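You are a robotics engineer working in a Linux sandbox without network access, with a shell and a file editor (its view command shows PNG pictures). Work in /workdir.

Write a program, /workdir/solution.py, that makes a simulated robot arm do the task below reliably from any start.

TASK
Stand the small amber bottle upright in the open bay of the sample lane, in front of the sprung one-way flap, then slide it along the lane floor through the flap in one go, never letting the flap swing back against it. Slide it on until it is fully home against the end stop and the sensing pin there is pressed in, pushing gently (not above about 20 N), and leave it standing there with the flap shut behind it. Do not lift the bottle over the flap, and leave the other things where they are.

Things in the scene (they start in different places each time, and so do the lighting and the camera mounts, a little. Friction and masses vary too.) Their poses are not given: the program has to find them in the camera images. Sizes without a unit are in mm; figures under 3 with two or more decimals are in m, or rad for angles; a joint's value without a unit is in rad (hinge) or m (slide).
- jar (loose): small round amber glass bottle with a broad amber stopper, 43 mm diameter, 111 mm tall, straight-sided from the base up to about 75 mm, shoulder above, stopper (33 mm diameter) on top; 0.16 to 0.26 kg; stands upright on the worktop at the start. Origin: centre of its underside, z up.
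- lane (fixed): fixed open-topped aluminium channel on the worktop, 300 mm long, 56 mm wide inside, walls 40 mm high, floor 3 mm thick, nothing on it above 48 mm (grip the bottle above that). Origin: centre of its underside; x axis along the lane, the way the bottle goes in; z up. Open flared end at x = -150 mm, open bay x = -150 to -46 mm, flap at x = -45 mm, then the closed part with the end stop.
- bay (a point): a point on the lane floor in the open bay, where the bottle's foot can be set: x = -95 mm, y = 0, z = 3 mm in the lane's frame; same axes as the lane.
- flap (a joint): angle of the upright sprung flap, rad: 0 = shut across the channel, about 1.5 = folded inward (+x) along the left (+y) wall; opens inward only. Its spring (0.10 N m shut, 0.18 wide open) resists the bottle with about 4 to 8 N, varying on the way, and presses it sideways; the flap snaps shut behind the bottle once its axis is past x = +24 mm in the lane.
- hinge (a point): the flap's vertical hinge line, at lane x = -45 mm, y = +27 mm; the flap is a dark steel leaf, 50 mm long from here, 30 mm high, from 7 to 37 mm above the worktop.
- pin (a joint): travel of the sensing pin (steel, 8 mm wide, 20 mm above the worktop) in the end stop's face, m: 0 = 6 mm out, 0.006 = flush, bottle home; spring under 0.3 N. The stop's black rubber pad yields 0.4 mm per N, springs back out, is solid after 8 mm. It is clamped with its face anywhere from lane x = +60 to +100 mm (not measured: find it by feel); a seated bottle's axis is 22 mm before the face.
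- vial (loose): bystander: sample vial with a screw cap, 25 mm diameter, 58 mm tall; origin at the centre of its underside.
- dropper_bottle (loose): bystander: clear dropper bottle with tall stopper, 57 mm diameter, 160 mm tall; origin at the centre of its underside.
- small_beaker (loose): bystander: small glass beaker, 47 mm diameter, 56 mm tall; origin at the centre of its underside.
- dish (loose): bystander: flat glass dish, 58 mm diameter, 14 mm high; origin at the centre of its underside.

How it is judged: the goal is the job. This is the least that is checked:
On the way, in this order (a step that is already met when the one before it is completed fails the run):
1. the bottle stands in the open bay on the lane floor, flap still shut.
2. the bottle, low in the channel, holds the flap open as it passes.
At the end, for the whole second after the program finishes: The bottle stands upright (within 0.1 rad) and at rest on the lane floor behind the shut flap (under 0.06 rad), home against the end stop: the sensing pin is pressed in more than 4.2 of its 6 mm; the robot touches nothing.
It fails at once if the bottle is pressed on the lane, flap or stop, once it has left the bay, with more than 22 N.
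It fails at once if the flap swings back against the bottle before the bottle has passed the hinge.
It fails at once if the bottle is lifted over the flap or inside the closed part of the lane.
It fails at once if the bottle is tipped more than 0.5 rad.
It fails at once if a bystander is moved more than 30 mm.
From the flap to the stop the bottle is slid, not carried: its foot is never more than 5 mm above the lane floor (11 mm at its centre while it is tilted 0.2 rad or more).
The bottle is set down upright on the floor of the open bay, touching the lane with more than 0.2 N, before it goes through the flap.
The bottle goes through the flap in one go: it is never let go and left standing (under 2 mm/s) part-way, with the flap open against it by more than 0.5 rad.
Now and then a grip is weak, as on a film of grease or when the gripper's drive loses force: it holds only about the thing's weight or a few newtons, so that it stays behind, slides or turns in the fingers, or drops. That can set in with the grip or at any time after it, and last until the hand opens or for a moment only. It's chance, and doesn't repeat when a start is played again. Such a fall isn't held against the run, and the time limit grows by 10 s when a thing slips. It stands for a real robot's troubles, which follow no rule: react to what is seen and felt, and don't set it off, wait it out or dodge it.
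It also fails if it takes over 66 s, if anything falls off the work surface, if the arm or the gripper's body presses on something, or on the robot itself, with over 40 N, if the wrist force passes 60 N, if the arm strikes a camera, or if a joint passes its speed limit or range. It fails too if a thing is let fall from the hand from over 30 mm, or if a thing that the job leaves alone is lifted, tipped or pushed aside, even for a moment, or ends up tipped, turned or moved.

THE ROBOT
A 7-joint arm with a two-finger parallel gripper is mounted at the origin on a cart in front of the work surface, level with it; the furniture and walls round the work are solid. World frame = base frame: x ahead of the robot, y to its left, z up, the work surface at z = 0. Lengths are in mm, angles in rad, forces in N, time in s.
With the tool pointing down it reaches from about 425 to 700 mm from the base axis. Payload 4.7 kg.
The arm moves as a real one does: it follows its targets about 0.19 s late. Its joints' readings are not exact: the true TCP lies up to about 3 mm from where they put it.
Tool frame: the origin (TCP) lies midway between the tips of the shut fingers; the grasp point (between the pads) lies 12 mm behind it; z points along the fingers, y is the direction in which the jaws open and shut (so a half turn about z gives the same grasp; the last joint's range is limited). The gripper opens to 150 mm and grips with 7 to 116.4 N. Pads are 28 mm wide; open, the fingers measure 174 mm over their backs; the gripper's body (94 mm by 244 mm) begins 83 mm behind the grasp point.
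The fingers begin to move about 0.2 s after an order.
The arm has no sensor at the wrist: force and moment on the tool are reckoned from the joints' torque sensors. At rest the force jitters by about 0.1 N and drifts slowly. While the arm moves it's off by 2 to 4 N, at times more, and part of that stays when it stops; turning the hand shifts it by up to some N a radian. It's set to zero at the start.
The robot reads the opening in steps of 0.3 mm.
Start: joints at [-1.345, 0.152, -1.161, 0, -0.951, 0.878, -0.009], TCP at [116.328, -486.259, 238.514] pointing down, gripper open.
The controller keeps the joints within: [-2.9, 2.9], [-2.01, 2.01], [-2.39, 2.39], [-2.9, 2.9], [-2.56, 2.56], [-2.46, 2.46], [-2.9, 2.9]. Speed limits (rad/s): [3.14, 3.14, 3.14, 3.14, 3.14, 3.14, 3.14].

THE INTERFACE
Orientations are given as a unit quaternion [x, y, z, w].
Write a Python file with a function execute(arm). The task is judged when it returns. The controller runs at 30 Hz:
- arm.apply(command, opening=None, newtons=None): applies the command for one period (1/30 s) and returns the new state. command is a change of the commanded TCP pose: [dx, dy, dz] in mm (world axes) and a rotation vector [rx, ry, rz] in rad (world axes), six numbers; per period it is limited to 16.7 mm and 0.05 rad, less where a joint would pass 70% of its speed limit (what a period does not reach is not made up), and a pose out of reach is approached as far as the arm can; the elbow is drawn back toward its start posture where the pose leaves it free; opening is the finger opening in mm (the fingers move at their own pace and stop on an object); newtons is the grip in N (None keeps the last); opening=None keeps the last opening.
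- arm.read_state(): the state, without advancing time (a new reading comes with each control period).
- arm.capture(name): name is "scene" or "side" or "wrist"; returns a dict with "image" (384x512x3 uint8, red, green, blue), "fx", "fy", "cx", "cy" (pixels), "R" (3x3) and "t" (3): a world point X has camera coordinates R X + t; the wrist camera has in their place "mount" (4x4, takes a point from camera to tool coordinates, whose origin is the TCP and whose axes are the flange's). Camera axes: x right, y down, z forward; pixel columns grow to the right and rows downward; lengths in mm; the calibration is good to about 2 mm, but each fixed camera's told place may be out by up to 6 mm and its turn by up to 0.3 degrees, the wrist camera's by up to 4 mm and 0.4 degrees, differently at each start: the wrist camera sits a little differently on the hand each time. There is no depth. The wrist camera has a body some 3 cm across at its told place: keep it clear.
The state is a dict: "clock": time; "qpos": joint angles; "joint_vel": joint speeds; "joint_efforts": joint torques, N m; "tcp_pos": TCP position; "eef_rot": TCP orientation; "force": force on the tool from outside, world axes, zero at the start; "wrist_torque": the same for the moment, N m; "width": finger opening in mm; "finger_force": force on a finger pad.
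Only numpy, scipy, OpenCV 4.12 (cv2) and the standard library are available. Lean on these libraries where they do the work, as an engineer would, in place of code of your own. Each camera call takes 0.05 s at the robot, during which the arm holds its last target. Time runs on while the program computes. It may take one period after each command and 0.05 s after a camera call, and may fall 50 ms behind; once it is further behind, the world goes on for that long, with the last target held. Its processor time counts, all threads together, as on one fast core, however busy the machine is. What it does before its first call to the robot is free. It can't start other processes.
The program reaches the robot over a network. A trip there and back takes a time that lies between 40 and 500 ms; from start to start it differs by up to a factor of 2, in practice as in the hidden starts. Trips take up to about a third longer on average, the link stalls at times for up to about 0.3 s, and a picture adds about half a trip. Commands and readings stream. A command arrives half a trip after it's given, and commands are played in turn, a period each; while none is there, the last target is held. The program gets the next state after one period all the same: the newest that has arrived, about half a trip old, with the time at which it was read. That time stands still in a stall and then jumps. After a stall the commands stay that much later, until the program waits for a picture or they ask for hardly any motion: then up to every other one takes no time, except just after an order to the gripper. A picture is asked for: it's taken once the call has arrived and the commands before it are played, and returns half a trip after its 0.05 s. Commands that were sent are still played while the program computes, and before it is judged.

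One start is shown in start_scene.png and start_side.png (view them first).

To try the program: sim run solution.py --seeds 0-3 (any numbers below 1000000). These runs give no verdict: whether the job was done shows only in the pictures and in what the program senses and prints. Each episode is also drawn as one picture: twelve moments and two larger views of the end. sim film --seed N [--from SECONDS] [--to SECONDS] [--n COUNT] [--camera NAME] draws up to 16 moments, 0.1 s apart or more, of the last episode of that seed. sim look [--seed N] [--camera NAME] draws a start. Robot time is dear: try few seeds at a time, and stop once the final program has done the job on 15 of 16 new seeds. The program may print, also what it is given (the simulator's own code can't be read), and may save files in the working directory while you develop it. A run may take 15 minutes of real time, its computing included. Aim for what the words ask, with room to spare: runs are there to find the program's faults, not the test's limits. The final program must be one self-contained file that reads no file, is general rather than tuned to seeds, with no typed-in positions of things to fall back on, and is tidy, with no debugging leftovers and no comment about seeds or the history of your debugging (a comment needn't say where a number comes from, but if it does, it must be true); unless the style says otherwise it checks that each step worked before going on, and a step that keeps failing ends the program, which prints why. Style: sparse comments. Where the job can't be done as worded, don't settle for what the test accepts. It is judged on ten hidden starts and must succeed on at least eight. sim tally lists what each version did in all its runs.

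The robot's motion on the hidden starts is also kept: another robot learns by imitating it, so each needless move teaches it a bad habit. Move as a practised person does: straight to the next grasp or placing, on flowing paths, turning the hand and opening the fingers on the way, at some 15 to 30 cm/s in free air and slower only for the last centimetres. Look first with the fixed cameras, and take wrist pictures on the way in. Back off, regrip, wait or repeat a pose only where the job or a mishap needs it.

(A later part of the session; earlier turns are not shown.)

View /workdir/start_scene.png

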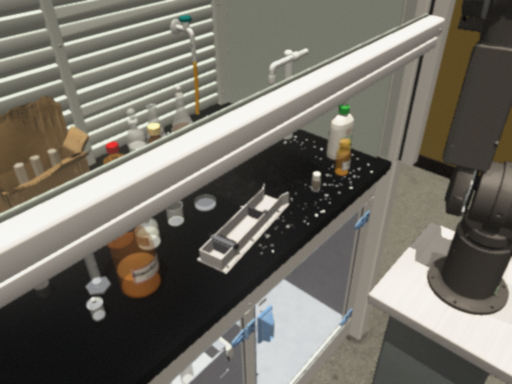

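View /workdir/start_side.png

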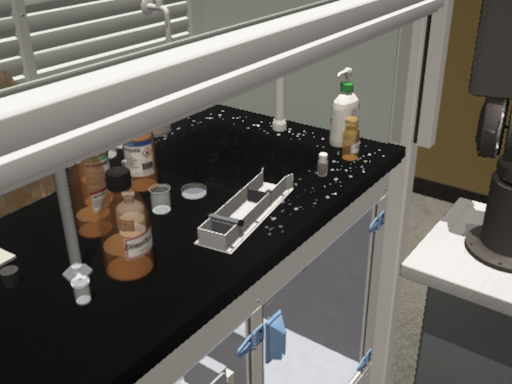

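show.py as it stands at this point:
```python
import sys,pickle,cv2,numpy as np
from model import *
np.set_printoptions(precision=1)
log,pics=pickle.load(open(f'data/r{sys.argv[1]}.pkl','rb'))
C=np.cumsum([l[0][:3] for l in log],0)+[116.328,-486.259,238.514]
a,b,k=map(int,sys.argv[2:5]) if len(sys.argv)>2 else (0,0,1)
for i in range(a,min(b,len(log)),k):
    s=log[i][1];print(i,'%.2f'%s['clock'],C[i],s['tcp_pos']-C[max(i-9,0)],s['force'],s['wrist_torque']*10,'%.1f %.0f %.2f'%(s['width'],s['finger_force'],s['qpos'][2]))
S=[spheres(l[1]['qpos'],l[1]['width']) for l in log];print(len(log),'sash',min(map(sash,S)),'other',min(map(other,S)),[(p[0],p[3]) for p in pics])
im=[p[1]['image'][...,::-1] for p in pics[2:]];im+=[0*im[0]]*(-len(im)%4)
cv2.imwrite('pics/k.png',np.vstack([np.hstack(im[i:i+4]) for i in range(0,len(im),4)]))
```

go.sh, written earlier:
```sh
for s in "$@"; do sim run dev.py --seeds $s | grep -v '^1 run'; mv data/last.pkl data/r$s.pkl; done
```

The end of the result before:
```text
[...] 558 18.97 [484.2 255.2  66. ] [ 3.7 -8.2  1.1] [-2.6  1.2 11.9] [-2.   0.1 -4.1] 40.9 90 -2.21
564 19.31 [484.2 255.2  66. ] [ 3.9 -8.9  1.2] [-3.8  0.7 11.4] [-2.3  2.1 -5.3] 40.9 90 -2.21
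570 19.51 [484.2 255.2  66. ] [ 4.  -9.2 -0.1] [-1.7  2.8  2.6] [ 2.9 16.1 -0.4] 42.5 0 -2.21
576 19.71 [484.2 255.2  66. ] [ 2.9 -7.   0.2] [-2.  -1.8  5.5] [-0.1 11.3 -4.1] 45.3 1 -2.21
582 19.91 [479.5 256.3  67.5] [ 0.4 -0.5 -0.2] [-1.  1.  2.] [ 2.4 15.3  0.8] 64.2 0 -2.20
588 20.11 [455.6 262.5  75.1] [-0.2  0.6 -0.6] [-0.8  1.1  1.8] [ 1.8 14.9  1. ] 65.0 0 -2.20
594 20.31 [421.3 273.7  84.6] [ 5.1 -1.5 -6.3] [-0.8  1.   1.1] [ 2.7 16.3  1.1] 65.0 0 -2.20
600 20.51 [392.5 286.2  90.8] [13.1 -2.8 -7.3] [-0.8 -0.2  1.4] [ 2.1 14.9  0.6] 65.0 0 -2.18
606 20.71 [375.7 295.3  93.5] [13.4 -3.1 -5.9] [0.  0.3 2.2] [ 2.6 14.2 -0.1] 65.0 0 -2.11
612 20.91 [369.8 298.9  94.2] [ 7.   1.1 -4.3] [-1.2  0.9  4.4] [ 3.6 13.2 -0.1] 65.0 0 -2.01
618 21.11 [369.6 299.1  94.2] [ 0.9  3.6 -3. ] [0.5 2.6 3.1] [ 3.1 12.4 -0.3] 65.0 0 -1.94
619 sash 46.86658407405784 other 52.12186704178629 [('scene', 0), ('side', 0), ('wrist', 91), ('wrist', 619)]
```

```bash
cd /workdir; cat > cal.py <<'E'
def pass_flap(hand,lane):
    hand.move([shifted(hand.target,up=5)],50);hand.wait(.5);c=hand.target;o=[]
    for sg in(1,-1):
        f0=hand.force()
        hand.move([c+np.r_[sg*22*lane.across,0,0,0]],9,until=lambda:(f0-hand.force())[:2]@lane.across*sg>5.5,feeling=True)
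        o.append((hand.position[:2]-lane.pose[:2])@lane.across);hand.move([c],100,start_speed=100);hand.wait(.5)
    print('walls',np.array(o),'centre',np.mean(o))
    raise Failure('cal')
_look=Hand.look
def look(s):
    for k in range(3):
        p=s.position;v=_look(s);print(s.state['clock'],s.position-p,s.position-s.target[:3],fit_jar(v,find_jar(v)[0],(2,1,.5,.25)))
    return v
Hand.look=look
E
cat full.py cal.py wrap.py > dev.py; for s in 2 3 4; do cp data/r$s.pkl data/old$s.pkl; done; sh go.sh 2 4 7
```

```text
seed 2: ran (17.08 s, 0.08 s of it while the program computed)
  peaks (forces smoothed over 0.04 s; joint_speed as a share of its limit): {'wrist_N': 28.03, 'joint_speed': 0.51}
  printed:
    3.4833 [1.224 9.077 2.414] [-1.837 -0.405 -4.222] (array([428.5 , -54.75]), np.float32(0.3979764))
    3.65 [0.964 0.408 1.818] [-0.873  0.004 -2.404] (array([428.25, -53.75]), np.float32(0.39984325))
    3.825 [0.767 0.671 1.378] [-0.106  0.675 -1.026] (array([427. , -53.5]), np.float32(0.40081218))
    jar [428.  -34.5] [427.  -53.5] [462.225 210.323   1.408]
    down 71.0 False
    walls [15.965 -6.35 ] centre 4.807512865444794
    Stopped: cal.
seed 2 drawn, picture: /workdir/pics/film_23_2.png
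seed 4: ran (15.85 s, 0.07 s of it while the program computed)
  peaks (forces smoothed over 0.04 s; joint_speed as a share of its limit): {'wrist_N': 13.43, 'joint_speed': 0.47}
  printed:
    3.2917 [ 9.331 16.851  5.911] [ 1.806  4.842 -1.507] (array([ 449. , -181.5]), np.float32(0.3140403))
    3.4833 [-1.507 -3.372  0.985] [ 0.299  1.469 -0.522] (array([ 442., -187.]), np.float32(0.30569017))
    3.6833 [-0.063 -0.792  0.156] [ 0.236  0.677 -0.366] (array([ 442.  , -185.75]), np.float32(0.30509827))
    jar [ 446.5 -180. ] [ 442.   -185.75] [458.5   212.624   1.72 ]
    down 70.64472912369133 False
    walls [ 9.029 -5.423] centre 1.8026738687471595
    Stopped: cal.
seed 4 drawn, picture: /workdir/pics/film_24_4.png
seed 7: ran (15.94 s, 0.07 s of it while the program computed)
  peaks (forces smoothed over 0.04 s; joint_speed as a share of its limit): {'wrist_N': 24.67, 'joint_speed': 0.47}
  printed:
    3.275 [ 8.855 16.872  5.681] [ 1.214  4.362 -2.001] (array([ 446.75, -185.5 ]), np.float32(0.35031956))
    3.4917 [-0.869 -2.789  1.442] [ 0.345  1.573 -0.559] (array([ 440.  , -192.25]), np.float32(0.34972122))
    3.7 [-0.159 -0.967  0.206] [ 0.186  0.606 -0.353] (array([ 439.75, -190.75]), np.float32(0.3494256))
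    jar [ 443. -185.] [ 439.75 -190.75] [466.298 191.153   1.321]
    down 70.83321837502731 False
    walls [ 7.059 -7.326] centre -0.13347086020029675
    Stopped: cal.
seed 7 drawn, picture: /workdir/pics/film_25_7.png
```

```bash
cd /workdir; python3 show.py 2 262 460 4; python3 show.py 4 70 90 1
```

```text
262 9.49 [457.9 109.5  67.2] [ 0.9  0.2 -1.6] [-2.5 -0.9  3.5] [ 9.3 14.   0.1] 57.8 0 -2.22
266 9.62 [457.9 109.5  67.2] [ 1.  -0.  -0.9] [-2.5  0.   4.5] [ 9.6 13.1  1.3] 59.1 0 -2.22
270 9.76 [457.9 109.5  67.2] [ 0.6 -0.8 -0.5] [-1.8  0.8  4.7] [ 9.3 12.9  1.3] 59.1 0 -2.22
274 9.89 [457.9 109.5  67.2] [ 0.3 -1.2 -0.3] [-2.5  0.5  3.9] [ 9.5 10.9  6.2] 43.8 2 -2.22
278 10.03 [457.9 109.5  66.2] [ 0.2 -1.  -0.2] [-1.   0.8  3.2] [ 8.9 13.3  1.8] 40.4 90 -2.22
282 10.16 [457.9 109.5  70.2] [-0.  -0.9 -0.1] [-0.5  0.8  3.2] [ 7.8 11.9  2.4] 40.7 58 -2.22
286 10.29 [457.9 109.5  71.2] [-0.4 -0.9 -0. ] [-1.1  0.2  0.7] [ 9.6 16.   0.9] 40.7 55 -2.22
290 10.43 [457.9 109.5  71.2] [-0.4 -0.7  0.2] [-1.1  0.2  0.8] [ 9.3 16.1  1.1] 40.7 55 -2.22
294 10.56 [457.9 109.5  71.2] [-0.4 -0.9 -0.9] [-1.5  0.2  0.4] [ 9.3 16.   1.6] 40.7 55 -2.22
298 10.69 [457.9 109.5  71.2] [-0.3 -0.9 -0.4] [-0.6  0.3  0.5] [ 9.2 16.2  1. ] 40.7 55 -2.22
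302 10.82 [457.1 109.6  71.2] [-0.1 -0.2 -0.3] [-0.9 -0.2  0.1] [ 9.3 16.3  1. ] 40.7 55 -2.22
306 10.96 [455.9 109.8  71.2] [-0.2  0.1 -0. ] [ 0.2 -0.6  0.2] [ 9.3 15.8  1.3] 40.7 55 -2.22
310 11.09 [454.7 110.   71.2] [-0.6  0.2 -0.3] [-0.1 -0.8  0.6] [ 9.8 16.4  0.2] 40.7 55 -2.22
314 11.22 [453.6 110.2  71.2] [-0.4  0.7 -0.3] [-0.2 -0.8  1.3] [10.3 16.4  0.5] 40.7 55 -2.22
318 11.36 [452.4 110.4  71.2] [-0.3  1.2 -0.5] [-0.4 -0.8  1.7] [10.9 16.3  0.2] 40.7 55 -2.22
322 11.49 [451.2 110.6  71.2] [-0.2  1.5 -0.6] [-0.6 -1.2  1.7] [10.9 16.3  0.3] 40.7 55 -2.22
326 11.62 [450.  110.8  71.2] [-0.1  1.9 -0.8] [-0.1 -0.2  1.3] [10.3 16.2  0.4] 40.7 55 -2.22
330 11.76 [448.8 111.   71.2] [-0.1  1.7 -0.2] [ 0.5 -0.6  1.7] [10.5 16.4 -0.4] 40.7 55 -2.22
334 11.89 [447.6 111.1  71.2] [0.1 1.8 0.4] [ 1.9 -0.1  2.2] [10.2 14.1  1.4] 40.7 55 -2.22
338 12.03 [446.5 111.3  71.2] [0.1 1.7 0.6] [ 2.6 -0.4  2.8] [10.2 13.8  0.9] 40.7 55 -2.22
342 12.16 [445.3 111.5  71.2] [-0.2  1.2  0.3] [2.1 0.6 2. ] [10.  13.9  1.7] 40.7 55 -2.22
346 12.29 [444.1 111.7  71.2] [-0.3  0.6  0.2] [2.7 0.7 2. ] [ 9.8 13.8  1.3] 40.7 55 -2.22
350 12.43 [442.9 111.9  71.2] [-0.4  0.3  0.2] [2.9 0.6 2.3] [ 9.9 13.3  1.6] 40.7 55 -2.23
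354 12.56 [441.7 112.1  71.2] [-0.4  0.2  0.2] [2.8 0.6 2.6] [ 9.4 12.9  1.7] 40.7 55 -2.23
358 12.69 [440.5 112.3  71.2] [-0.4  0.2  0.1] [ 2.5 -0.2  3.1] [10.  12.4  2.3] 40.7 55 -2.23
362 12.82 [439.4 112.5  71.2] [ 0.1 -0.1  0.2] [5.9 0.7 2.9] [10.9  8.5  8.4] 40.4 90 -2.23
366 12.96 [451.8 110.5  71.2] [ 1.  -0.3  0.2] [8.8 1.2 2.6] [11.8  5.9 12.3] 40.4 90 -2.23
370 13.09 [457.7 109.5  71.2] [ 2.7 -1.6  0.3] [-2.9  1.6  2.7] [10.7 16.5  0.4] 40.4 90 -2.23
374 13.22 [457.9 109.5  71.2] [ 0.4 -5.2  2. ] [-11.    4.5   6. ] [ 5.7 22.5 -2.8] 40.4 90 -2.23
378 13.36 [457.9 109.5  71.2] [-4.6 -5.5  1.9] [-17.6   4.    8.9] [  5.4  21.9 -11.8] 40.4 90 -2.23
382 13.49 [457.9 109.5  71.2] [-4.5 -6.   2. ] [-18.1   3.4   9.4] [  5.6  21.2 -10.9] 40.4 90 -2.23
386 13.62 [457.9 109.5  71.2] [-4.2 -6.1  2.1] [-18.2   3.9   9.4] [  4.6  20.8 -11. ] 40.4 90 -2.23
390 13.76 [459.  109.3  71.2] [-4.1 -6.2  2.1] [-17.9   3.6   9.1] [  4.2  21.  -11.6] 40.4 90 -2.23
394 13.89 [460.2 109.1  71.2] [-3.7 -6.4  2.1] [-17.9   3.6   9.1] [  5.   21.8 -11.9] 40.4 90 -2.23
398 14.03 [461.4 108.9  71.2] [-3.6 -6.8  2.3] [-18.4   3.4   8.6] [  3.3  21.6 -12.6] 40.4 90 -2.23
402 14.16 [462.6 108.7  71.2] [-3.8 -7.   2.2] [-17.    3.1   8.7] [  3.1  22.1 -14.4] 40.4 90 -2.23
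406 14.29 [463.8 108.5  71.2] [-3.9 -7.3  2.2] [-17.7   3.1   8. ] [  2.6  22.4 -14.5] 40.4 90 -2.23
410 14.43 [464.9 108.3  71.2] [-3.9 -7.6  2.3] [-17.1   3.    8.4] [  2.   22.2 -15.7] 40.4 90 -2.23
414 14.56 [466.1 108.1  71.2] [-4.  -7.9  2.3] [-17.3   2.9   8.7] [  1.5  21.9 -16.1] 40.4 90 -2.22
418 14.69 [467.3 107.9  71.2] [-4.1 -8.2  2.5] [-17.2   2.8   8.8] [  1.1  22.  -17.1] 40.4 90 -2.22
422 14.82 [468.5 107.7  71.2] [-4.3 -8.4  2.7] [-21.    3.2  10. ] [ -0.4  21.9 -19.4] 40.4 90 -2.22
426 14.96 [469.7 107.5  71.2] [-4.6 -8.7  3. ] [-24.6   4.4  11.5] [ -1.7  22.  -23. ] 40.4 90 -2.22
430 15.09 [461.9 108.8  71.2] [-4.8 -9.   3.4] [-28.1   5.6  13.4] [ -3.   21.  -23.9] 40.4 90 -2.22
434 15.22 [457.9 109.5  71.2] [-6.3 -8.4  3.2] [-17.5  -2.2   7.4] [ -1.9  22.4 -24.8] 40.4 90 -2.22
438 15.36 [457.9 109.5  71.2] [-1.9 -5.5  1.7] [-0.2  2.   1.2] [10.  16.2  1. ] 40.4 90 -2.22
442 15.49 [457.9 109.5  71.2] [ 1.4 -4.1  0.2] [-0.1  2.   4.1] [11.9 16.1  0.2] 40.4 90 -2.22
446 15.62 [457.9 109.5  71.2] [ 0.5 -2.7 -0.2] [-0.7  1.9  3.2] [11.3 15.9  1.1] 40.4 90 -2.22
450 sash 46.09590106548643 other 52.132726557755 [('scene', 0), ('side', 0), ('wrist', 91), ('wrist', 92), ('wrist', 93)]
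70 2.73 [ 364.  -112.7   84.9] [-3.1  3.2 -1. ] [-0.2  0.8  3.3] [7.2 6.1 1.1] 78.0 0 -2.37
71 2.75 [ 364.8 -109.9   85.9] [-4.5  1.6 -1.2] [2.1 0.  2.9] [6.8 4.5 1.8] 78.0 0 -2.37
72 2.79 [ 365.4 -107.6   86.8] [-4.   3.1 -1.3] [ 3.4 -0.4  2.9] [6.3 3.2 2. ] 78.0 0 -2.37
73 2.83 [ 365.9 -105.6   87.6] [-4.   3.7 -1.5] [ 3.3 -0.2  4.8] [5.3 1.5 2.4] 78.0 0 -2.38
74 2.85 [ 366.3 -103.9   88.3] [-4.5  3.2 -1.8] [ 2.7 -0.8  2.6] [6.2 4.6 1.3] 78.0 0 -2.38
75 2.89 [ 366.5 -102.7   88.8] [-3.1  5.5 -1.8] [3.2 2.8 2.7] [9.3 4.1 3.6] 78.0 0 -2.38
76 2.92 [ 366.7 -101.9   89.2] [-3.3  4.6 -1.7] [3.2 0.8 3.3] [7.1 4.6 2.1] 78.0 0 -2.38
77 2.96 [ 366.8 -101.5   89.4] [-3.9  3.6 -1.8] [ 2.4 -1.1  2.5] [6.  6.  0.4] 78.0 0 -2.38
78 2.99 [ 366.8 -101.    89.6] [-4.2  3.  -2.1] [ 2.2 -1.5  1.7] [ 6.2  6.8 -0.2] 78.0 0 -2.38
79 3.02 [ 366.8 -101.    89.6] [-4.1  2.6 -2.2] [ 0.3 -1.7  4.2] [ 4.7  5.7 -1.7] 78.0 0 -2.38
80 3.06 [ 366.8 -101.    89.6] [-3.8  2.3 -2.2] [ 1.7 -1.3  2.8] [ 6.1  6.6 -0.5] 78.0 0 -2.38
81 3.09 [ 366.8 -101.    89.6] [-3.6  1.9 -2.2] [ 0.8 -1.3  3.3] [ 5.8  6.7 -0.6] 78.0 0 -2.38
82 3.12 [ 366.8 -101.    89.6] [-3.3  1.6 -2.2] [ 1.  -0.4  3.9] [6.1 6.  0.2] 78.0 0 -2.38
83 3.33 [ 366.8 -101.    89.6] [2.9 8.2 0.1] [3.4 1.7 4.9] [7.2 3.3 3.5] 78.0 0 -2.38
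84 3.52 [ 366.8 -101.    89.6] [0.7 3.1 0.2] [5.  0.7 3.4] [7.3 3.2 4.7] 78.0 0 -2.38
85 3.72 [ 367.  -101.2   89.6] [0.4 1.5 0. ] [4.9 1.  3.3] [7.7 3.7 5.1] 78.0 0 -2.38
86 3.75 [ 367.4 -101.4   89.5] [ 0.3  1.  -0.1] [5.1 1.3 3.7] [7.7 3.7 5.1] 78.0 0 -2.38
87 3.78 [ 368.  -101.9   89.5] [ 0.2  0.4 -0.3] [5.1 1.4 3.5] [8.  3.6 5.7] 78.0 0 -2.38
88 3.81 [ 369.  -102.6   89.4] [ 0.2  0.4 -0.3] [4.8 1.2 3.5] [7.9 3.8 5.3] 78.0 0 -2.38
89 3.85 [ 370.2 -103.5   89.3] [ 0.1  0.3 -0.3] [4.8 1.6 3.6] [8.1 3.6 5.6] 78.0 0 -2.38
408 sash 38.01196500143259 other 47.216227557887635 [('scene', 0), ('side', 0), ('wrist', 83), ('wrist', 84), ('wrist', 85)]
```

```bash
cd /workdir; cat > gr.py <<'E'
import sys,pickle,numpy as np
for n in sys.argv[1:]:
    log,pics=pickle.load(open(f'data/{n}.pkl','rb'));last=(0,0);o=[]
    for i,l in enumerate(log):
        w,f=l[1]['width'],l[1]['finger_force']
        if l[2] is not None and (l[2]==0 or l[2]>55):o.append(f'<{i}:{l[2]:.0f}>')
        if w<46 and(abs(w-last[0])>.2 or abs(f-last[1])>6):o.append(f'{i}:{w:.1f}/{f:.0f}');last=w,f
    print(n,*o)
E
python3 gr.py r2 r4 r7 old2 old3 old4 r1; python3 show.py 2 130 262 5; cp data/old3.pkl data/r3.pkl; python3 show.py 3 245 800 6
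```

```text
r2 <0:78> <143:0> 156:41.7/34 157:40.9/90 205:40.7/68 206:40.9/24 207:40.4/90 <250:59> 257:40.7/18 258:44.0/0 <264:0> 274:43.8/2 275:40.7/90 276:40.4/90 281:40.7/70 282:40.7/58 359:40.4/90
r4 <0:78> <141:0> 155:43.5/1 156:40.7/90
r7 <0:78> <134:0> 148:41.7/90 149:41.4/90
old2 <0:78> <141:0> 154:41.7/32 155:40.9/90 <565:65> 567:41.4/27 568:42.0/13 569:42.2/4 570:42.5/0 571:43.0/0 572:43.5/0 573:44.0/1 574:44.5/1 575:45.1/1 576:45.3/1
old3 <0:78> <139:0> 153:41.7/23 154:40.9/90 545:41.7/17 <546:65> 546:42.0/6 547:42.2/1 548:42.5/0 549:43.3/0 550:43.5/0 551:44.0/0 552:44.5/0 553:44.8/0 554:45.8/0 <635:59> <641:0> 652:43.8/2 653:40.9/90 682:41.2/38 683:41.7/20 684:42.0/17 690:41.7/16 693:40.9/90 <702:59> 711:43.3/0 <719:0> 730:43.8/3 731:40.9/90 732:40.7/90 790:40.9/35 <791:65> 791:41.7/10 792:42.0/1 793:42.5/0 794:43.0/0 795:43.3/0 796:43.8/0 797:44.3/0 798:44.8/0 799:45.1/0
old4 <0:78> <138:0> 152:41.4/89 153:41.2/88 565:41.4/33 566:42.0/17 <567:65> 567:42.5/7 568:42.7/3 569:43.3/3 570:43.5/3 571:44.0/3 572:44.5/3 573:45.1/2 574:45.6/2
r1 <0:78> <133:0> 147:42.0/63 148:41.7/70 373:41.4/70 524:41.7/27 <525:65> 525:42.2/8 526:42.7/2 527:43.3/1 528:43.8/1 529:44.0/1 530:44.5/1 531:45.1/1 532:45.6/0 <604:59> <610:0> 621:45.3/0 622:41.4/70 683:41.7/26 <684:65> 684:42.2/7 685:42.7/0 686:43.0/0 687:43.5/0 688:44.0/0 689:44.5/0 690:45.1/0 691:45.6/0
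130 5.09 [429.8 -57.3  66.8] [ 4.2 -1.2 -0.8] [0.  1.  2.4] [11.5  9.4  1.1] 78.0 0 -2.29
135 5.26 [433.7 -62.5  64.8] [ 2.7  0.1 -0.5] [-1.2  0.7  3.3] [12.8  8.6  1.9] 78.0 0 -2.29
140 5.42 [434.8 -64.1  64.2] [ 1.8 -0.6  0.2] [-2.   2.7  4.4] [13.   8.2  3. ] 78.0 0 -2.29
145 5.59 [434.8 -64.1  64.2] [ 0.3 -1.3  1.5] [-1.5  1.5  3. ] [12.8  8.6  3. ] 78.0 0 -2.29
150 5.76 [434.8 -64.1  64.2] [ 0.6 -0.1  0.7] [-1.8  1.1  4.4] [13.6  8.6  1.7] 77.7 0 -2.29
155 5.92 [434.8 -64.1  64.2] [ 0.8  0.5 -0.4] [-2.2  0.9  5.5] [14.2  7.8  2.2] 49.0 0 -2.29
160 6.09 [434.8 -64.1  64.8] [ 0.6  0.5 -0.3] [-0.8  2.   4.9] [14.3  7.1  3.6] 40.9 90 -2.29
165 6.26 [434.8 -64.1  75.8] [ 0.3  0.4 -0.2] [-0.5  1.1  3.3] [16.6 10.5  1.7] 40.9 90 -2.29
170 6.42 [434.8 -64.1 103.2] [ 0.9 -0.1  5.5] [-0.6  1.   0. ] [15.6 12.   1.4] 40.9 90 -2.29
175 6.59 [435.9 -56.5 139.3] [ 1.  -0.5 12. ] [-1.2  1.3 -0.9] [15.  12.3  1.8] 40.9 90 -2.29
180 6.76 [440.7 -21.1 143.2] [ 0.8  2.2 11.4] [ 1.4 -2.   1.2] [12.3 11.5 -1.8] 40.9 90 -2.29
185 6.92 [445.5  14.9 141.8] [ 2.8 12.8 -5.2] [-0.9 -0.5  1.6] [13.1 11.9  0.7] 40.9 90 -2.27
190 7.09 [450.3  51.1 140.1] [ 1.   8.5 -2.7] [-1.5 -1.4  1.7] [13.7 12.8  1. ] 40.9 90 -2.26
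195 7.26 [454.8  85.3 137.1] [-0.4  6.8 -2.9] [-2.5  0.2  1.5] [12.6 13.6  2.2] 40.9 90 -2.25
200 7.42 [457.5 106.6 126.9] [-0.1  5.8 -2.7] [-1.  -0.4  0.9] [11.6 15.3  0.7] 40.9 90 -2.24
205 7.59 [457.9 109.5 113.2] [-0.5  5.4 -4.4] [0.4 0.  3.7] [11.1 14.9  1.2] 40.7 68 -2.23
210 7.76 [457.9 109.5 105.2] [-1.4 -0.6 -3.8] [-1.5  0.1  1.3] [10.8 16.3  1.3] 40.4 90 -2.22
215 7.92 [457.9 109.5  97.2] [-0.7  1.3 -1.8] [-1.3  0.3  1.6] [10.6 16.3  1.2] 40.4 90 -2.22
220 8.09 [457.9 109.5  89.1] [-0.1  1.8 -2.1] [-1.   1.5  3.8] [11.8 16.   1.2] 40.4 90 -2.22
225 8.26 [457.9 109.5  81.1] [ 0.3  1.6 -2.1] [-1.9  1.4  2.2] [10.8 15.8  2. ] 40.4 90 -2.22
230 8.43 [457.9 109.5  73.1] [ 0.5  1.6 -2.2] [0.3 0.8 2.5] [10.8 16.3  0. ] 40.4 90 -2.22
235 8.59 [457.9 109.5  69.7] [ 0.5  1.5 -2.2] [-0.7  0.1  1. ] [10.4 16.5  1. ] 40.4 90 -2.22
240 8.76 [457.9 109.5  67.3] [ 0.2  0.5 -0.1] [-1.  -0.2  1.1] [10.3 16.3  0.6] 40.4 90 -2.22
245 8.93 [457.9 109.5  64.8] [ 0.1  0.3 -0.6] [0.1 0.3 1.2] [10.  15.2  0.1] 40.4 90 -2.22
250 9.09 [457.9 109.5  67.6] [0.8 0.  1.9] [-3.9  3.2 11.5] [2.5 3.6 0.9] 40.4 90 -2.22
255 9.26 [457.9 109.5  67.6] [1.1 0.  4.3] [-4.2  3.1 12.3] [1.1 1.2 1.6] 40.4 90 -2.22
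260 9.43 [457.9 109.5  67.6] [ 1.2  0.2 -0.8] [-0.9 -0.3  6.5] [ 7.5 11.   0.5] 54.1 0 -2.22
450 sash 46.09590106548643 other 52.132726557755 [('scene', 0), ('side', 0), ('wrist', 91), ('wrist', 92), ('wrist', 93)]
245 8.80 [497.9  73.4  62.3] [-0.  -0.1  0.7] [-1.7  0.7 -1.2] [10.6 17.   0.8] 40.9 90 -2.26
251 9.00 [497.9  74.5  66.3] [ 0.7 -0.5  3.5] [-4.8  2.1  9.4] [-0.7  4.  -1.4] 40.9 90 -2.26
257 9.20 [498.2  82.2  66.3] [ 1.2 -0.7  6.5] [-7.4  3.5 14.2] [-5.3 -2.2 -1.2] 40.9 90 -2.26
263 9.40 [498.4  90.   66.3] [ 0.5 -4.8  1. ] [-5.8 -1.9  5.5] [-1.2 11.  -7.7] 40.9 90 -2.26
269 9.60 [498.7  97.8  66.3] [  0.9 -12.4   1. ] [-5.  -2.6  5.7] [-1.1 11.5 -7.9] 40.9 90 -2.27
275 9.80 [498.9 105.5  66.3] [  1.1 -13.2   1. ] [-1.2 -5.1  3.7] [-1.5  9.9 -6.5] 40.9 90 -2.27
281 10.00 [499.2 113.3  66.3] [  1.3 -13.3   1. ] [-0.9 -4.6  3.5] [ 0.1 10.8 -5.5] 40.9 90 -2.28
287 10.20 [499.4 121.1  66.3] [  1.5 -13.3   1. ] [-1.2 -5.6  3.1] [-0.9 11.3 -6.4] 40.9 90 -2.28
293 10.40 [499.6 128.8  66.3] [  1.2 -14.9   1.2] [-0.5 -8.   0.3] [ -3.1  12.6 -11. ] 40.9 90 -2.29
299 10.60 [499.9 136.6  66.3] [  0.9 -16.5   1.1] [-2.9 -9.7  1.5] [ -5.4  14.5 -16.6] 40.9 90 -2.29
305 10.80 [500.1 144.4  66.3] [  1.  -17.7   1.2] [ -0.3 -12.2   1.2] [ -7.3  13.1 -18.1] 40.9 90 -2.30
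311 11.00 [500.3 152.2  66.3] [  1.5 -17.6   1.2] [  1.9 -11.5   1.2] [ -6.5  11.6 -15.6] 40.9 90 -2.30
317 11.20 [500.5 160.   66.3] [  2.  -16.8   1.3] [  4.1 -10.7   0.6] [ -5.8  10.  -12.8] 40.9 90 -2.31
323 11.40 [500.7 167.7  66.3] [  2.4 -15.8   1.2] [ 2.9 -9.6 -0.1] [ -4.9  11.  -10.8] 40.9 90 -2.31
329 11.60 [500.9 175.5  66.3] [  2.7 -14.9   1.2] [ 1.8 -8.1  0.6] [-4.  10.9 -9.1] 40.9 90 -2.31
335 11.80 [501.  181.   66.3] [  2.9 -14.3   1.1] [ 1.7 -7.9  0.7] [-4.3 10.9 -8.6] 40.9 90 -2.32
341 12.00 [501.1 184.2  66.3] [  3.1 -14.2   1.1] [ 2.4 -6.4  0.9] [-3.7 10.8 -7.6] 40.9 90 -2.32
347 12.19 [501.1 187.3  66.3] [  2.8 -14.3   1.1] [ 3.1 -6.6  1.3] [-4.   8.9 -6.9] 40.9 90 -2.32
353 12.40 [501.2 190.5  66.3] [  2.6 -15.    1. ] [ 2.  -7.9  3. ] [-5.6  8.5 -8.9] 40.9 90 -2.32
359 12.59 [501.2 193.7  66.3] [  3.1 -12.9   1. ] [ 1.3 -5.   1.6] [-3.9  8.5 -6.5] 40.9 90 -2.31
365 12.80 [501.3 196.9  66.3] [  3.5 -11.    1. ] [ 0.4 -5.3  1.9] [-2.8 10.8 -4.9] 40.9 90 -2.30
371 13.00 [501.3 200.1  66.3] [ 3.6 -9.7  1. ] [ 1.7 -4.   1.1] [-1.5  9.4 -1.8] 40.9 90 -2.29
377 13.20 [501.4 203.3  66.3] [  3.4 -10.2   1. ] [-0.8 -4.4  2. ] [-2.7 11.  -5.7] 40.9 90 -2.28
383 13.40 [501.4 206.5  66.3] [  3.4 -10.8   0.9] [-1.4 -4.7  1.7] [-3.5 11.9 -6.8] 40.9 90 -2.28
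389 13.60 [501.5 209.7  66.3] [  3.4 -10.8   0.9] [-1.  -4.6  1.4] [-3.5 11.6 -6.9] 40.9 90 -2.27
395 13.80 [501.5 212.9  66.3] [  3.5 -10.8   0.9] [-2.  -4.5  3.3] [-3.3 11.3 -6.9] 40.9 90 -2.26
401 14.00 [501.6 216.   66.3] [  3.5 -10.8   0.9] [-1.5 -4.3  3.4] [-3.4 10.9 -6.7] 40.9 90 -2.25
407 14.20 [501.6 219.2  66.3] [  3.6 -10.9   0.9] [-1.5 -3.7  3.1] [-2.9 11.1 -6.6] 40.9 90 -2.24
413 14.40 [501.7 222.4  66.3] [  3.6 -10.9   0.9] [-1.3 -5.3  2.6] [-3.7 11.3 -7.2] 40.9 90 -2.23
419 14.60 [501.7 225.6  66.3] [  3.7 -11.    0.9] [-3.1 -4.7  2.7] [-3.7 12.2 -7.3] 40.9 90 -2.22
425 14.79 [501.8 228.8  66.3] [  3.7 -11.2   0.9] [-3.5 -5.   2. ] [-3.9 12.9 -7.7] 40.9 90 -2.21
431 15.00 [501.8 232.   66.3] [  3.7 -12.6   1. ] [-4.  -7.3  2.1] [ -5.8  13.8 -12.2] 40.9 90 -2.21
437 15.20 [501.8 235.2  66.3] [  3.6 -14.4   1. ] [ -4.3 -10.2   2.5] [ -7.9  14.8 -17. ] 40.9 90 -2.20
443 15.40 [501.8 228.8  66.3] [  3.6 -16.3   1. ] [ -5.1 -12.3   2.5] [-10.1  15.6 -21.9] 40.9 90 -2.19
449 15.60 [501.6 217.7  66.3] [  3.6 -16.4   1. ] [ -4.9 -12.6   1.8] [-10.6  16.  -23.4] 40.9 90 -2.19
455 15.79 [501.5 214.2  66.3] [ 3.2 -6.4  1. ] [ 3.5 -4.3  3.8] [-2.7  4.8 -4.7] 40.9 90 -2.20
461 16.00 [501.5 214.2  66.3] [ 2.9 -0.7  1.1] [ 2.4 -0.2  6.8] [1.6 0.8 4.1] 40.9 90 -2.22
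467 16.20 [501.5 214.2  66.3] [ 2.5 -0.8  1.1] [3.  0.1 6.2] [2.  0.1 5.4] 40.9 90 -2.23
473 16.40 [501.5 214.2  66.3] [ 2.4 -0.8  1.1] [3.  0.  6.3] [ 2.2 -0.2  5.6] 40.9 90 -2.23
479 16.60 [501.6 215.5  66.3] [ 2.4 -0.8  1.1] [2.9 0.4 6.1] [2.2 0.1 5.7] 40.9 90 -2.23
485 16.80 [501.6 215.5  66.3] [ 2.4 -0.8  1.1] [3.2 0.3 6. ] [2.1 0.  5.7] 40.9 90 -2.23
491 16.99 [501.6 215.5  66.3] [ 2.4 -2.2  1.1] [3.1 0.2 6.2] [2.3 0.  5.6] 40.9 90 -2.23
497 17.20 [501.6 216.9  66.3] [ 2.4 -2.2  1.1] [3.1 0.5 6.4] [2.2 0.1 5.6] 40.9 90 -2.23
503 17.40 [501.6 216.9  66.3] [ 2.4 -3.5  1.1] [2.7 0.3 6.1] [ 2.2 -0.1  5.7] 40.9 90 -2.23
509 17.60 [501.6 218.3  66.3] [ 2.4 -3.6  1.1] [3.  0.1 6.3] [1.9 0.3 5. ] 40.9 90 -2.23
515 17.80 [501.6 218.3  66.3] [ 2.4 -3.5  1.1] [ 2.2 -1.1  5.2] [1.4 3.2 2.4] 40.9 90 -2.23
521 18.00 [501.6 218.3  66.3] [ 2.5 -4.9  1.1] [ 1.7 -1.2  4.4] [1.2 5.7 1.1] 40.9 90 -2.23
527 18.20 [501.6 219.6  66.3] [ 2.6 -4.9  1.1] [ 1.2 -2.1  5.3] [-0.   4.8 -0.1] 40.9 90 -2.23
533 18.40 [501.6 219.6  66.3] [ 3.  -5.8  1. ] [ 1.1 -2.8  5.3] [-0.4  5.6 -1.1] 40.9 90 -2.22
539 18.59 [501.6 219.6  66.3] [ 3.1 -5.7  1. ] [ 1.2 -3.1  5.3] [-0.5  5.9 -1.3] 40.9 90 -2.22
545 18.80 [501.6 219.6  66.3] [ 3.1 -5.7  1. ] [ 1.1 -2.7  5. ] [-0.2  6.2 -1.4] 41.7 17 -2.22
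551 18.99 [501.6 219.6  66.3] [ 2.3 -5.9 -0.6] [ 0.5 -2.6  0.1] [ 3.  16.6 -1. ] 44.0 0 -2.22
557 19.20 [501.3 219.7  66.5] [ 1.  -2.3 -0.5] [-0.2 -3.2 -0.1] [ 2.4 16.8 -1.2] 59.8 0 -2.22
563 19.39 [488.1 223.5  70.8] [-0.1 -0.2 -0.6] [-0.5 -3.6  1.4] [ 2.1 16.3 -1.4] 65.0 0 -2.22
569 19.60 [456.8 232.1  80.2] [-4.8  2.1 -2.3] [-0.7 -2.3 -2. ] [ 2.9 18.4 -0.3] 65.0 0 -2.22
575 19.80 [423.1 240.4  88.3] [-6.   1.8 -0.5] [-0.6 -0.5 -1.8] [ 4.  17.6  0.1] 65.0 0 -2.22
581 20.00 [397.3 246.   92.8] [-3.5 -0.5  0.7] [-0.5 -0.4  1.1] [ 3.6 15.3 -0. ] 65.0 0 -2.21
587 20.19 [384.6 248.4  94.4] [-2.   1.8 -0.4] [-0.7 -2.5  2.2] [ 1.4 13.9 -0.8] 65.0 0 -2.18
593 20.39 [382.3 248.8  94.6] [-2.5  2.4 -0.8] [-2.  -1.1 -0.2] [ 2.  14.7 -0.1] 65.0 0 -2.16
599 20.79 [389.3 247.5  93.8] [-1.2  0.7 -0.4] [-1.2 -1.1 -0.9] [ 1.9 13.9 -0. ] 65.0 0 -2.15
605 20.98 [411.7 243.   90.5] [2.  1.  1.5] [-2.3 -2.2 -0.8] [ 1.  14.7 -0.9] 65.0 0 -2.15
611 21.19 [441.  236.1  84.3] [5.8 1.5 1.7] [-2.9 -0.4  1.5] [ 2.5 15.5  0.1] 65.0 0 -2.17
617 21.39 [468.4 229.   76.9] [4.5 2.8 1.1] [-1.3 -2.2  0.2] [ 2.  16.  -0.3] 65.0 0 -2.19
623 21.59 [487.3 223.7  71.1] [2.7 3.8 1.2] [-3.  -1.4 -0.3] [ 3.1 17.9 -0.4] 65.0 0 -2.20
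629 21.79 [497.2 220.9  67.8] [1.2 4.4 1.4] [-1.2 -0.4  1.7] [ 3.8 16.6 -0. ] 65.0 0 -2.21
635 21.99 [501.6 219.6  66.3] [0.7 2.1 1.2] [-1.7 -0.4 -1.3] [ 4.  18.2 -0.1] 65.0 0 -2.21
641 22.19 [501.6 219.6  67.2] [ 0.5 -1.6  0.6] [-1.6 -1.1  0.1] [ 3.9 17.7 -0.2] 65.0 0 -2.21
647 22.39 [501.6 219.6  67.2] [ 1.  -2.1  0.4] [-1.7 -0.7  1.3] [ 3.9 16.6 -0. ] 59.3 0 -2.22
653 22.58 [501.6 219.6  67.2] [ 1.1 -3.   0.8] [-4.  -2.6  0.8] [ 1.3 12.1 -4.2] 40.9 90 -2.22
659 22.78 [501.6 221.2  66.2] [ 0.7 -2.6  0.9] [ 0.5 -4.2  2.9] [-1.   9.6 -6.6] 40.9 90 -2.22
665 22.99 [501.7 224.4  66.2] [ 0.6 -2.6  1.8] [ 0.6 -3.5  5.7] [-1.7  4.  -5.2] 40.9 90 -2.22
671 23.19 [501.7 227.6  66.2] [ 0.3 -6.   1.8] [ 0.6 -4.   6.9] [-3.1  1.1 -7. ] 40.9 90 -2.21
677 23.38 [501.8 230.8  66.2] [ 0.6 -7.9  2.1] [-0.7 -8.7  5.4] [ -7.6   6.  -15.6] 40.9 90 -2.21
683 23.59 [501.7 223.9  66.2] [ 0.6 -9.1  1.5] [-1.8 -9.5  1.4] [ -6.7  13.1 -18.2] 41.7 20 -2.20
689 23.79 [501.6 216.1  66.2] [ 0.4 -9.4  1.3] [-0.7 -7.5  1.7] [ -4.6  13.9 -14.6] 42.0 16 -2.20
695 23.99 [501.6 216.1  66.2] [-0.7 -1.  -0.6] [-0.5 -2.6  3.6] [ 0.9 10.9 -4.6] 40.9 90 -2.22
701 24.19 [501.6 216.1  66.2] [-0.6  0.8 -0.7] [-0.5 -1.7  3. ] [ 1.4 11.5 -3.3] 40.9 90 -2.22
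707 24.39 [501.6 216.1  66.2] [-0.5  0.7 -0.8] [-1.2 -1.   3.1] [ 1.8 11.8 -2.8] 40.9 90 -2.23
713 24.59 [501.6 216.1  66.2] [-0.8  1.9 -1.7] [-0.9 -0.3  1.6] [ 4.  16.3  0.1] 54.4 0 -2.23
719 24.79 [501.6 216.1  67.2] [-0.4  1.2 -0.9] [-1.5 -0.7 -0.4] [ 4.  17.7 -0.2] 59.1 0 -2.23
725 24.99 [501.6 216.1  67.2] [ 0.1  0.8 -0.4] [-1.8  0.3 -0.9] [ 4.5 17.9  0.3] 59.1 0 -2.23
731 25.19 [501.6 216.1  67.2] [ 0.3 -0.   0.2] [-1.4  0.9  0.1] [ 3.9 14.7  0.8] 40.9 90 -2.23
737 25.39 [501.6 217.7  66.2] [ 0.4 -0.2  0.2] [-1.8 -0.4  0. ] [ 3.8 16.8 -1.3] 40.7 90 -2.23
743 25.59 [501.6 220.9  66.2] [ 0.4 -0.3  1.2] [-2.1 -0.6  0.1] [ 3.5 16.9 -1.6] 40.7 90 -2.23
749 25.79 [501.7 224.1  66.2] [ 0.6 -3.2  1.3] [-5.2 -2.6  3.3] [-0.2 14.4 -7. ] 40.7 90 -2.22
755 25.99 [501.7 227.2  66.2] [ 0.8 -5.6  1.4] [-3.9 -5.2  1.5] [ -3.1  15.4 -11.4] 40.7 90 -2.22
761 26.19 [501.7 222.9  66.2] [ 0.8 -7.8  1.4] [-4.1 -7.6  1.4] [ -5.3  16.3 -15.9] 40.7 90 -2.21
767 26.39 [501.5 214.9  66.2] [  0.8 -10.6   1.5] [-4.5 -7.7  1. ] [ -5.5  17.  -16.6] 40.7 90 -2.21
773 26.58 [501.5 214.9  66.2] [ 0.3 -0.5  1.1] [ 1.9 -0.   1.5] [3.4 8.8 0.5] 40.7 90 -2.22
779 26.79 [501.5 214.9  66.2] [0.2 1.  1.1] [1.6 0.2 1.6] [4.  8.5 2.2] 40.7 90 -2.22
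785 26.99 [501.5 214.9  66.2] [0.2 1.  1.1] [2.3 0.5 1.9] [4.  8.2 2.4] 40.7 90 -2.23
791 27.19 [501.5 214.9  66.2] [0.1 0.9 1.1] [1.4 0.1 1.9] [3.7 8.7 1.6] 41.7 10 -2.23
797 27.39 [501.5 214.9  66.2] [-0.4  0.8 -0.5] [-1.6 -0.6 -1.6] [ 3.8 18.4 -0.2] 44.3 0 -2.23
840 sash 43.85404241770094 other 52.135932929859685 [('scene', 0), ('side', 0), ('wrist', 91), ('wrist', 594), ('wrist', 840)]
```

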